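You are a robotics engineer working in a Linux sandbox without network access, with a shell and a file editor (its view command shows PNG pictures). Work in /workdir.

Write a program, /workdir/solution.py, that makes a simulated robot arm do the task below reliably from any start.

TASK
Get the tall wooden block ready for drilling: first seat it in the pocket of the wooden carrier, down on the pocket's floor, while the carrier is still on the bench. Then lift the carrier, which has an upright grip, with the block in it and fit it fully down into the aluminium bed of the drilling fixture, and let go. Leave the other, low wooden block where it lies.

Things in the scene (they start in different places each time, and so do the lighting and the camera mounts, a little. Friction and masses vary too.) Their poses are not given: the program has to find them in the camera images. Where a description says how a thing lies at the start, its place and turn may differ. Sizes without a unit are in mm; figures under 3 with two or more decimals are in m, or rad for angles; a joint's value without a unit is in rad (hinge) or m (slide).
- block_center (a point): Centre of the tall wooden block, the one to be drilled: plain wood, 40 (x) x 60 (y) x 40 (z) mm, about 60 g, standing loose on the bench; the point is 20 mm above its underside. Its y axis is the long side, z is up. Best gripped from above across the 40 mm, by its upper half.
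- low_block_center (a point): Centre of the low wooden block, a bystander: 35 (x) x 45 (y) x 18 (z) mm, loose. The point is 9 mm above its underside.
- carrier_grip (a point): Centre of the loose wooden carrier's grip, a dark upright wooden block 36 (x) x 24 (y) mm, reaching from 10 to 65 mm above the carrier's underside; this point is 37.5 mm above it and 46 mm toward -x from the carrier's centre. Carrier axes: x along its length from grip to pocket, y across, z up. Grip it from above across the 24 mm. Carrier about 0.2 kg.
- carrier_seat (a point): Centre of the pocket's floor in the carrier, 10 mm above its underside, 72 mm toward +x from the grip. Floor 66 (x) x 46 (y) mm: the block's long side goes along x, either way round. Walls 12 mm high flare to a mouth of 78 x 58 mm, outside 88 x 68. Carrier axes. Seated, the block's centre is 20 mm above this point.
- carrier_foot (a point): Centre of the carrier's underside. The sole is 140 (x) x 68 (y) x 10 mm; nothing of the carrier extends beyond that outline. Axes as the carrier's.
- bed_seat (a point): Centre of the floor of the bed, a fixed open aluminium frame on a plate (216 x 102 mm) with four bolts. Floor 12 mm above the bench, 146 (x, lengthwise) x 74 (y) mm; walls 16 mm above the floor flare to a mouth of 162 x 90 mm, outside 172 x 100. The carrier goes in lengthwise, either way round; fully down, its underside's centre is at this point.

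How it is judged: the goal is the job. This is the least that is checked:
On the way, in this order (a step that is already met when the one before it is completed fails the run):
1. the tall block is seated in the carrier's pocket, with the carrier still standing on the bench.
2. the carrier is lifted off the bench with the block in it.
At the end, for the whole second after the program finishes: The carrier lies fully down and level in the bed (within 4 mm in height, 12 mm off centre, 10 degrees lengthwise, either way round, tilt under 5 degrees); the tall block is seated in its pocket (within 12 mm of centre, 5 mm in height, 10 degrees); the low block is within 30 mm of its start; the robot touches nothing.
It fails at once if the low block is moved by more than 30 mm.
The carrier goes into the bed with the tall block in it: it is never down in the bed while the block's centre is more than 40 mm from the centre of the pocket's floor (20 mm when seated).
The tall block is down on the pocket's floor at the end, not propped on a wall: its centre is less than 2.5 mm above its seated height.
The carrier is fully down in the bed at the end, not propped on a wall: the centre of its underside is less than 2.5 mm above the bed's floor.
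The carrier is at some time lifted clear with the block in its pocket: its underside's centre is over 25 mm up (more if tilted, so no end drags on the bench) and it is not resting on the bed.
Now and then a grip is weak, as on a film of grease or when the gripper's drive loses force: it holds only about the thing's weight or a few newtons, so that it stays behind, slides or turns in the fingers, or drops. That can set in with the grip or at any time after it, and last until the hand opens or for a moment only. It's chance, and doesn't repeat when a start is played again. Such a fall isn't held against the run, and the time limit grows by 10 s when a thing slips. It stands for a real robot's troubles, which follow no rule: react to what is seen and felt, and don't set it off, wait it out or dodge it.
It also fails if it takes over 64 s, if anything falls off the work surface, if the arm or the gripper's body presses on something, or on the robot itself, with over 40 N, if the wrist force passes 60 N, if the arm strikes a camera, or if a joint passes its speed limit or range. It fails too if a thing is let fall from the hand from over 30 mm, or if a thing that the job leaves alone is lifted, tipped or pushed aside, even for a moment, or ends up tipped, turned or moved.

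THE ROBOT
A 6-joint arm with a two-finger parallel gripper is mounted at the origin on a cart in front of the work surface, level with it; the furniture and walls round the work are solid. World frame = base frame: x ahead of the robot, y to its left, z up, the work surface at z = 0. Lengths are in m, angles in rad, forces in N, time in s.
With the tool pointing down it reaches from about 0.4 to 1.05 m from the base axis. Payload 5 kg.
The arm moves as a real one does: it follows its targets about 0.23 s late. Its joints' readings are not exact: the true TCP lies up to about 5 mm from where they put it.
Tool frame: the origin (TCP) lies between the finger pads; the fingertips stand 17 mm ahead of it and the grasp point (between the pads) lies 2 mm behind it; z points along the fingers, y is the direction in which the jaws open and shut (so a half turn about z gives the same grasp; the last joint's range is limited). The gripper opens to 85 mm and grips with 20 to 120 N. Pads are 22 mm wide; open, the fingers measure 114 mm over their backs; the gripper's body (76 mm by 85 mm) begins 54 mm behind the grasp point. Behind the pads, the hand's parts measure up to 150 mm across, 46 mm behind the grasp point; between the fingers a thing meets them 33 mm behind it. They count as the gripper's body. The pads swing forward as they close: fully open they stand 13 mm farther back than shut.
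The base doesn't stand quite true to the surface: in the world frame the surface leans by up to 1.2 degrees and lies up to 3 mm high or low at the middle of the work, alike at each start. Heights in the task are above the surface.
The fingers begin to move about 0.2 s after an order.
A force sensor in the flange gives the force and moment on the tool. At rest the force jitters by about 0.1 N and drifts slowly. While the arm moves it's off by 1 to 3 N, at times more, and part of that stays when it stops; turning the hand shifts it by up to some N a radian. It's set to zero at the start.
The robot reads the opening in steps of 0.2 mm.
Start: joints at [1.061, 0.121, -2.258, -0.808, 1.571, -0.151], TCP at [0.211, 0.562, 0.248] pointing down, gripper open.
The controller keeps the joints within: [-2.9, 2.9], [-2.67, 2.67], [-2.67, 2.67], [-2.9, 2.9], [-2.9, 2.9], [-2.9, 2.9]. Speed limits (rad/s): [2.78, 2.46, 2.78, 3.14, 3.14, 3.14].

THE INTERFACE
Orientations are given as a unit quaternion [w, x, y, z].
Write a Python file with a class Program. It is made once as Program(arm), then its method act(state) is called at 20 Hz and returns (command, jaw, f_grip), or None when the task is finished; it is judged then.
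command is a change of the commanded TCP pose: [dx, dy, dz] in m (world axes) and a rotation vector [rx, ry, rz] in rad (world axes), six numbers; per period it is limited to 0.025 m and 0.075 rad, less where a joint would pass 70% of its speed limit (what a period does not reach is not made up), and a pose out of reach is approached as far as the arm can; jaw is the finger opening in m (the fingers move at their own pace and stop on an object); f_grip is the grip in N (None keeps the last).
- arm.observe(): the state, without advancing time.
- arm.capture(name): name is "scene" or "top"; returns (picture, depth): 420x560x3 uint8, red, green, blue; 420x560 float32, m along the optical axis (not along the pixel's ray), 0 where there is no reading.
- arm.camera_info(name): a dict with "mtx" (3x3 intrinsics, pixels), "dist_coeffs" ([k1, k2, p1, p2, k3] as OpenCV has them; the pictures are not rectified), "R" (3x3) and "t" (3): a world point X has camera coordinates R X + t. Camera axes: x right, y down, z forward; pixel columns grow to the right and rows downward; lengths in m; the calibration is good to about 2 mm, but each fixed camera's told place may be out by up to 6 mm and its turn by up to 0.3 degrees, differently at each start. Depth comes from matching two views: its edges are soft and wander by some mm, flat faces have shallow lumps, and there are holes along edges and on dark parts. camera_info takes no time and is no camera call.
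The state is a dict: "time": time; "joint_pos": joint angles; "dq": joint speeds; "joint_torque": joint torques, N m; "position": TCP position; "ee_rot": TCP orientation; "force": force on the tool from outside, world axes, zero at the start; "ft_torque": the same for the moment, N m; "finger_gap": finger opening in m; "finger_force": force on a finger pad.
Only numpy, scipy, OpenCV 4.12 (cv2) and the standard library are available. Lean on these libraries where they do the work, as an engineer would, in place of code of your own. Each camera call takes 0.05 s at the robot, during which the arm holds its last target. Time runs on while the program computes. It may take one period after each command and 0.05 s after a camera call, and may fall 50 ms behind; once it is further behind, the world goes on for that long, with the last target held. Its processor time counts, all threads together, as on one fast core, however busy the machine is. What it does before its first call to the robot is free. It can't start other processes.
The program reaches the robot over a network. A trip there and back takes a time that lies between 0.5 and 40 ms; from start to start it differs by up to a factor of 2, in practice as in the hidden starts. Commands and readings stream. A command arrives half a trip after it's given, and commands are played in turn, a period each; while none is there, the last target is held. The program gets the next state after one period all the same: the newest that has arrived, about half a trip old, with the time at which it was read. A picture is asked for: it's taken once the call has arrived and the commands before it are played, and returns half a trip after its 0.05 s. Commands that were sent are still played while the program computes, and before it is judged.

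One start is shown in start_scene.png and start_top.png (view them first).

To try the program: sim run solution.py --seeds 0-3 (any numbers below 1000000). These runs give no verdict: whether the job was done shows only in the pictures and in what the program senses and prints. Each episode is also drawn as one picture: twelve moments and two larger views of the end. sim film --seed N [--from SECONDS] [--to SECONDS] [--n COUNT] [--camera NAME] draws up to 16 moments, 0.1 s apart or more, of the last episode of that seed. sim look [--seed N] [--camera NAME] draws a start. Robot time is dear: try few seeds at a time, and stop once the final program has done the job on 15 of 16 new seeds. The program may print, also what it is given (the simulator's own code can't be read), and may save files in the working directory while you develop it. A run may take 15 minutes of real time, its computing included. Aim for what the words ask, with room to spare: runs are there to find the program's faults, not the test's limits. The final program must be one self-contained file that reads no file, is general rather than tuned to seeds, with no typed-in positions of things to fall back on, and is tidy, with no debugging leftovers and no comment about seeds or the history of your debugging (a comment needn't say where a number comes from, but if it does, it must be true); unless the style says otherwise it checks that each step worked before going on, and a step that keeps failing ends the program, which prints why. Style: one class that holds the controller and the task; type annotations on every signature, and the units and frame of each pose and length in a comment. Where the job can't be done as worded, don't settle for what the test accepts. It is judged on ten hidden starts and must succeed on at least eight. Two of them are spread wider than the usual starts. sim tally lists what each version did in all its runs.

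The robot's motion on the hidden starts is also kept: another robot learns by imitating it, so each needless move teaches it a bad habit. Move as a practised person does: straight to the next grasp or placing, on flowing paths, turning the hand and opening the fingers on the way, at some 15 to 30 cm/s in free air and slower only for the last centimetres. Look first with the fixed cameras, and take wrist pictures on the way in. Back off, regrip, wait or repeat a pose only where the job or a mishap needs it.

View /workdir/start_scene.png

View /workdir/start_top.png

```bash
cd /workdir; ls -la; sim --help; sim run --help; sim look --help; sim film --help; python3 -c "import sys,numpy,scipy,cv2;print(sys.version,numpy.__version__,scipy.__version__,cv2.__version__)"; nproc
```

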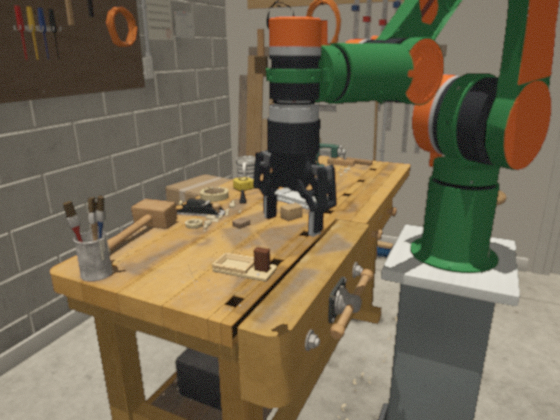

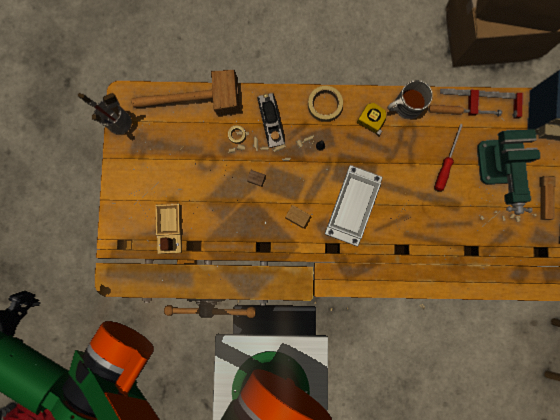

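```text
total 724
drwxr-xr-x  3 agent agent   4096 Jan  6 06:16 .
drwxr-xr-x 23 root  root    4096 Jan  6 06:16 ..
drwxr-xr-x  2 agent agent   4096 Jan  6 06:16 pics
-rw-r--r--  1 agent agent 381555 Jan  1  1970 start_scene.png
-rw-r--r--  1 agent agent 342632 Jan  1  1970 start_top.png
usage: sim [-h] {run,look,film,tally} ...

positional arguments:
  {run,look,film,tally}

options:
  -h, --help            show this help message and exit
usage: sim run [-h] [--seeds SEEDS] [--film] program

positional arguments:
  program

options:
  -h, --help     show this help message and exit
  --seeds SEEDS
  --film
usage: sim look [-h] [--seed SEED] [--camera CAMERA]

options:
  -h, --help       show this help message and exit
  --seed SEED
  --camera CAMERA
usage: sim film [-h] [--seed SEED] [--from START] [--to STOP] [--n N]
                [--camera CAMERA]

options:
  -h, --help       show this help message and exit
  --seed SEED
  --from START
  --to STOP
  --n N
  --camera CAMERA
3.13.15 (main, Aug  5 2026, 12:25:43) [GCC 15.3.0] 2.3.5 1.16.1 4.12.0
4
```

```bash
cd /workdir; mkdir -p dev data; cat > dev/grab.py <<'E'
import numpy as np, pickle, time, os
class Program:
    def __init__(self, arm):
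        self.arm=arm
    def act(self, s):
        d={'state':s}
        for n in ('top','scene'):
            d[n]=[self.arm.capture(n) for _ in range(4)]
            d[n+'_info']=self.arm.camera_info(n)
        k=len([f for f in os.listdir('/workdir/data') if f.startswith('g')])
        pickle.dump(d,open(f'/workdir/data/g{time.time_ns()}.pkl','wb'))
        print(s, d['top_info'], d['scene_info'], self.arm.observe()['time'])
        return None
E
sim run dev/grab.py --seeds 0-7; ls data pics; sim tally
```

```text
seed 0: ran (1.84 s)
  peaks (forces smoothed over 0.04 s; joint_speed as a share of its limit): {'wrist_N': 0.03, 'joint_speed': 0.0}
  printed:
    {'time': 0.0, 'joint_pos': array([ 1.06089555,  0.12126876, -2.25810507, -0.80825643,  1.57079936,
           -0.15110363]), 'dq': array([ 0.00125685, -0.00069397, -0.00256763, -0.00103799, -0.00210111,
            0.00020985]), 'joint_torque': array([ 2.91418276e-01, -5.19600284e+01,  3.98500397e+01, -9.97881229e+00,
            2.63072876e-03,  9.93847192e-03]), 'position': array([0.21068505, 0.56175031, 0.24811439]), 'ee_rot': array([ 6.91746501e-05,  8.21933147e-01,  5.69583950e-01, -1.44879394e-04]), 'force': array([0., 0., 0.]), 'ft_torque': array([-3.16337642e-05, -4.45097168e-04,  2.69243906e-04]), 'finger_force': 0.0, 'finger_gap': 0.08534499999999999} {'mtx': array([[467.87808307,   0.        , 280.48625149],
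           [  0.        , 467.87808307, 207.34122493],
           [  0.        ,   0.        ,   1.        ]]), 'dist_coeffs': array([0.0057307, 0.       , 0.       , 0.       , 0.       ]), 'R': array([[ 0.00259948, -0.99989579,  0.01420042],
           [-0.99039585, -0.00453729, -0.13818637],
           [ 0.13823641, -0.01370482, -0.99030444]]), 't': array([0.00152307, 0.52705263, 1.2995498 ])} {'mtx': array([[438.12309933,   0.        , 278.47167399],
           [  0.        , 438.12309933, 203.64006397],
           [  0.        ,   0.        ,   1.        ]]), 'dist_coeffs': array([-0.02027045,  0.        ,  0.        ,  0.        ,  0.        ]), 'R': array([[-0.90505306, -0.42466673, -0.02317583],
           [-0.12013402,  0.30754419, -0.94391969],
           [ 0.40797888, -0.8515132 , -0.32936074]]), 't': array([0.43267681, 0.11603773, 1.11377166])} 0.5333
seed 1: ran (1.84 s)
  peaks (forces smoothed over 0.04 s; joint_speed as a share of its limit): {'wrist_N': 0.03, 'joint_speed': 0.0}
  printed:
    {'time': 0.0, 'joint_pos': array([ 1.06089718,  0.12127025, -2.25810733, -0.80825804,  1.57079982,
           -0.15109934]), 'dq': array([-0.00043164,  0.0004963 , -0.0022075 , -0.0001234 ,  0.00259745,
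            0.00234035]), 'joint_torque': array([ 2.96760142e-01, -5.19923306e+01,  3.98622317e+01, -9.97515402e+00,
            2.98516894e-02,  2.30245828e-02]), 'position': array([0.21068358, 0.56174986, 0.2481127 ]), 'ee_rot': array([ 6.94378406e-05,  8.21933906e-01,  5.69582854e-01, -1.45937352e-04]), 'force': array([0., 0., 0.]), 'ft_torque': array([0.00515893, 0.00343909, 0.00194394]), 'finger_force': 0.0, 'finger_gap': 0.08534499999999999} {'mtx': array([[467.87808307,   0.        , 280.48625149],
           [  0.        , 467.87808307, 207.34122493],
           [  0.        ,   0.        ,   1.        ]]), 'dist_coeffs': array([0.0057307, 0.       , 0.       , 0.       , 0.       ]), 'R': array([[-0.01926248, -0.9996764 ,  0.01661505],
           [-0.9933144 ,  0.01724274, -0.11414546],
           [ 0.11382203, -0.0187027 , -0.9933251 ]]), 't': array([-0.00495328,  0.49437705,  1.30762067])} {'mtx': array([[438.12309933,   0.        , 278.47167399],
           [  0.        , 438.12309933, 203.64006397],
           [  0.        ,   0.        ,   1.        ]]), 'dist_coeffs': array([-0.02027045,  0.        ,  0.        ,  0.        ,  0.        ]), 'R': array([[-0.89072284, -0.45453351, -0.00348045],
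           [-0.1491202 ,  0.29943823, -0.94239053],
           [ 0.42939025, -0.83888977, -0.33449659]]), 't': array([0.47931662, 0.12204176, 1.11283156])} 0.5333
seed 2: ran (1.78 s)
  peaks (forces smoothed over 0.04 s; joint_speed as a share of its limit): {'wrist_N': 0.03, 'joint_speed': 0.0}
  printed:
    {'time': 0.0, 'joint_pos': array([ 1.06089936,  0.1212703 , -2.25810629, -0.80825658,  1.57079805,
           -0.15109804]), 'dq': array([-0.00073613, -0.00102818,  0.00143028,  0.0008592 ,  0.00141433,
           -0.00158555]), 'joint_torque': array([ 2.91506769e-01, -5.20140445e+01,  3.98490770e+01, -9.97930337e+00,
            4.86593480e-03, -1.76593037e-02]), 'position': array([0.21068279, 0.56175032, 0.24811286]), 'ee_rot': array([ 7.03343601e-05,  8.21933655e-01,  5.69583216e-01, -1.45763321e-04]), 'force': array([0., 0., 0.]), 'ft_torque': array([-7.91954175e-05,  7.49479713e-04,  5.65177744e-04]), 'finger_force': 0.0, 'finger_gap': 0.08534499999999999} {'mtx': array([[467.87808307,   0.        , 280.48625149],
           [  0.        , 467.87808307, 207.34122493],
           [  0.        ,   0.        ,   1.        ]]), 'dist_coeffs': array([0.0057307, 0.       , 0.       , 0.       , 0.       ]), 'R': array([[-0.02922765, -0.99955822,  0.00539598],
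           [-0.99048158,  0.02823499, -0.13471834],
           [ 0.13450647, -0.00928212, -0.99086924]]), 't': array([0.00593057, 0.51152319, 1.32753587])} {'mtx': array([[438.12309933,   0.        , 278.47167399],
           [  0.        , 438.12309933, 203.64006397],
           [  0.        ,   0.        ,   1.        ]]), 'dist_coeffs': array([-0.02027045,  0.        ,  0.        ,  0.        ,  0.        ]), 'R': array([[-0.89449058, -0.44707193,  0.00364522],
           [-0.15408614,  0.30061754, -0.94121547],
           [ 0.41969519, -0.84247005, -0.33778714]]), 't': array([0.44038314, 0.12805894, 1.11323419])} 0.4833
seed 3: ran (1.79 s)
  peaks (forces smoothed over 0.04 s; joint_speed as a share of its limit): {'wrist_N': 0.03, 'joint_speed': 0.0}
  printed:
    {'time': 0.0, 'joint_pos': array([ 1.06089778,  0.12127001, -2.25810791, -0.80825677,  1.570802  ,
           -0.15110019]), 'dq': array([-0.00113825,  0.00128585,  0.00014477,  0.00134524, -0.00054753,
           -0.00101215]), 'joint_torque': array([ 2.70889340e-01, -5.20505261e+01,  3.98435274e+01, -9.95166699e+00,
            1.64902249e-02, -3.44753715e-03]), 'position': array([0.21068256, 0.56174974, 0.2481122 ]), 'ee_rot': array([ 6.88136529e-05,  8.21933489e-01,  5.69583455e-01, -1.47143204e-04]), 'force': array([0., 0., 0.]), 'ft_torque': array([-0.00406134,  0.00063612,  0.00309606]), 'finger_force': 0.0, 'finger_gap': 0.08534499999999999} {'mtx': array([[467.87808307,   0.        , 280.48625149],
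           [  0.        , 467.87808307, 207.34122493],
           [  0.        ,   0.        ,   1.        ]]), 'dist_coeffs': array([0.0057307, 0.       , 0.       , 0.       , 0.       ]), 'R': array([[-0.01244792, -0.99989037,  0.00801889],
           [-0.99254693,  0.01138346, -0.12133019],
           [ 0.12122561, -0.00946943, -0.99257981]]), 't': array([-0.00346453,  0.5082932 ,  1.3274449 ])} {'mtx': array([[438.12309933,   0.        , 278.47167399],
           [  0.        , 438.12309933, 203.64006397],
           [  0.        ,   0.        ,   1.        ]]), 'dist_coeffs': array([-0.02027045,  0.        ,  0.        ,  0.        ,  0.        ]), 'R': array([[-0.8906664 , -0.45411894,  0.02212117],
           [-0.16784261,  0.28319363, -0.94426174],
           [ 0.42254256, -0.84473508, -0.32845156]]), 't': array([0.45289129, 0.15014689, 1.11849779])} 0.4917
seed 4: ran (1.78 s)
  peaks (forces smoothed over 0.04 s; joint_speed as a share of its limit): {'wrist_N': 0.03, 'joint_speed': 0.0}
  printed:
    {'time': 0.0, 'joint_pos': array([ 1.06089756,  0.12127032, -2.25810675, -0.80825547,  1.57080015,
           -0.1511003 ]), 'dq': array([-0.000231  ,  0.00064407, -0.00081695, -0.00111168, -0.00119214,
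            0.00079067]), 'joint_torque': array([ 2.87210775e-01, -5.20331575e+01,  3.98434171e+01, -9.96953465e+00,
           -1.71641238e-02, -1.33949616e-02]), 'position': array([0.21068317, 0.56174975, 0.24811231]), 'ee_rot': array([ 6.97386785e-05,  8.21933523e-01,  5.69583407e-01, -1.46937210e-04]), 'force': array([0., 0., 0.]), 'ft_torque': array([ 0.00072045, -0.00134748,  0.00630555]), 'finger_force': 0.0, 'finger_gap': 0.08534499999999999} {'mtx': array([[467.87808307,   0.        , 280.48625149],
           [  0.        , 467.87808307, 207.34122493],
           [  0.        ,   0.        ,   1.        ]]), 'dist_coeffs': array([0.0057307, 0.       , 0.       , 0.       , 0.       ]), 'R': array([[-0.03278433, -0.99932603,  0.01651277],
           [-0.98959248,  0.03013999, -0.14070645],
           [ 0.14011392, -0.02095388, -0.98991364]]), 't': array([-0.00189744,  0.53072851,  1.29034327])} {'mtx': array([[438.12309933,   0.        , 278.47167399],
           [  0.        , 438.12309933, 203.64006397],
           [  0.        ,   0.        ,   1.        ]]), 'dist_coeffs': array([-0.02027045,  0.        ,  0.        ,  0.        ,  0.        ]), 'R': array([[-0.89440203, -0.44718259,  0.00852842],
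           [-0.16069456,  0.30349071, -0.93918616],
           [ 0.41739941, -0.84138048, -0.34330251]]), 't': array([0.4623763 , 0.13382671, 1.132398  ])} 0.4833
seed 5: ran (1.81 s)
  peaks (forces smoothed over 0.04 s; joint_speed as a share of its limit): {'wrist_N': 0.03, 'joint_speed': 0.0}
  printed:
    {'time': 0.0, 'joint_pos': array([ 1.06089791,  0.1212686 , -2.25810717, -0.80825924,  1.57080046,
           -0.15110234]), 'dq': array([ 0.00069934,  0.0026428 , -0.00131284, -0.00220108,  0.00068736,
            0.00017146]), 'joint_torque': array([ 2.89647384e-01, -5.20783055e+01,  3.98187438e+01, -9.95818085e+00,
           -2.37756319e-02,  1.15534852e-02]), 'position': array([0.21068329, 0.56175052, 0.24811407]), 'ee_rot': array([ 6.84870274e-05,  8.21932844e-01,  5.69584388e-01, -1.44728803e-04]), 'force': array([0., 0., 0.]), 'ft_torque': array([-0.0060684 , -0.00213432, -0.00051772]), 'finger_force': 0.0, 'finger_gap': 0.08534499999999999} {'mtx': array([[467.87808307,   0.        , 280.48625149],
           [  0.        , 467.87808307, 207.34122493],
           [  0.        ,   0.        ,   1.        ]]), 'dist_coeffs': array([0.0057307, 0.       , 0.       , 0.       , 0.       ]), 'R': array([[-0.0197864 , -0.99971414,  0.01342186],
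           [-0.98911437,  0.01761524, -0.14609061],
           [ 0.14581242, -0.01616636, -0.98918016]]), 't': array([-0.0025514 ,  0.51685952,  1.32065665])} {'mtx': array([[438.12309933,   0.        , 278.47167399],
           [  0.        , 438.12309933, 203.64006397],
           [  0.        ,   0.        ,   1.        ]]), 'dist_coeffs': array([-0.02027045,  0.        ,  0.        ,  0.        ,  0.        ]), 'R': array([[-0.88972976, -0.45636103, -0.01074968],
           [-0.13163646,  0.27904685, -0.95121223],
           [ 0.43709586, -0.84490678, -0.30835004]]), 't': array([0.48090866, 0.14437203, 1.11839553])} 0.5
seed 6: ran (1.82 s)
  peaks (forces smoothed over 0.04 s; joint_speed as a share of its limit): {'wrist_N': 0.03, 'joint_speed': 0.0}
  printed:
    {'time': 0.0, 'joint_pos': array([ 1.06089541,  0.12126833, -2.25810723, -0.80825746,  1.57079751,
           -0.15109832]), 'dq': array([-1.28411976e-03,  2.17104419e-03,  5.74408485e-05, -1.30447020e-03,
           -8.47416282e-04,  9.72827848e-04]), 'joint_torque': array([ 2.79550824e-01, -5.20357574e+01,  3.98474472e+01, -9.94644995e+00,
            2.84411140e-02,  1.11001715e-02]), 'position': array([0.21068506, 0.56174935, 0.24811374]), 'ee_rot': array([ 7.01555580e-05,  8.21934700e-01,  5.69581709e-01, -1.44785680e-04]), 'force': array([0., 0., 0.]), 'ft_torque': array([ 0.00075058, -0.00406107,  0.00280026]), 'finger_force': 0.0, 'finger_gap': 0.08534499999999999} {'mtx': array([[467.87808307,   0.        , 280.48625149],
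           [  0.        , 467.87808307, 207.34122493],
           [  0.        ,   0.        ,   1.        ]]), 'dist_coeffs': array([0.0057307, 0.       , 0.       , 0.       , 0.       ]), 'R': array([[ 0.02373116, -0.99966292,  0.01053009],
           [-0.99106324, -0.02490742, -0.13104681],
           [ 0.13126492, -0.00732609, -0.99132026]]), 't': array([-0.03132259,  0.50449561,  1.32816154])} {'mtx': array([[438.12309933,   0.        , 278.47167399],
           [  0.        , 438.12309933, 203.64006397],
           [  0.        ,   0.        ,   1.        ]]), 'dist_coeffs': array([-0.02027045,  0.        ,  0.        ,  0.        ,  0.        ]), 'R': array([[-0.89926185, -0.43689795, -0.02117339],
           [-0.12587933,  0.30484722, -0.94404585],
           [ 0.41890635, -0.84627912, -0.32913389]]), 't': array([0.47406518, 0.13609313, 1.13319312])} 0.5083
seed 7: ran (1.82 s)
  peaks (forces smoothed over 0.04 s; joint_speed as a share of its limit): {'wrist_N': 0.03, 'joint_speed': 0.0}
  printed:
    {'time': 0.0, 'joint_pos': array([ 1.060896  ,  0.12127037, -2.25810757, -0.80825986,  1.57080017,
           -0.15110182]), 'dq': array([-9.37810368e-04,  1.58113049e-04,  6.57159498e-06,  1.98117538e-04,
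            1.95946483e-03, -1.20154851e-03]), 'joint_torque': array([ 2.86571138e-01, -5.20079842e+01,  3.98274809e+01, -9.92295757e+00,
           -1.40092434e-02, -3.41724965e-02]), 'position': array([0.2106843 , 0.56174987, 0.24811296]), 'ee_rot': array([ 6.89609484e-05,  8.21933535e-01,  5.69583390e-01, -1.45362549e-04]), 'force': array([0., 0., 0.]), 'ft_torque': array([ 0.00478567, -0.00166808, -0.00441863]), 'finger_force': 0.0, 'finger_gap': 0.08534499999999999} {'mtx': array([[467.87808307,   0.        , 280.48625149],
           [  0.        , 467.87808307, 207.34122493],
           [  0.        ,   0.        ,   1.        ]]), 'dist_coeffs': array([0.0057307, 0.       , 0.       , 0.       , 0.       ]), 'R': array([[-0.01586162, -0.99916555,  0.03763803],
           [-0.99253396,  0.0111812 , -0.12145505],
           [ 0.12093286, -0.03928349, -0.99188308]]), 't': array([-0.02559106,  0.50490102,  1.30029339])} {'mtx': array([[438.12309933,   0.        , 278.47167399],
           [  0.        , 438.12309933, 203.64006397],
           [  0.        ,   0.        ,   1.        ]]), 'dist_coeffs': array([-0.02027045,  0.        ,  0.        ,  0.        ,  0.        ]), 'R': array([[-0.89060921, -0.45464105, -0.0108053 ],
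           [-0.13031395,  0.27789517, -0.95173134],
           [ 0.43569888, -0.84621261, -0.30674207]]), 't': array([0.45081839, 0.14514889, 1.10900492])} 0.5083
8 run
data:
g1799216225984691046.pkl
g1799216226043474888.pkl
g1799216226062851161.pkl
g1799216226083873756.pkl
g1799216233327545778.pkl
g1799216233433400533.pkl
g1799216233667090910.pkl
g1799216234158592172.pkl

pics:
version 1, dev/grab.py: 8 runs, on seeds 0-7; peak wrist force 0 N, highest fall 0 mm, largest shift of a thing to be left alone 0 mm
The program as it stands hasn't run.
```

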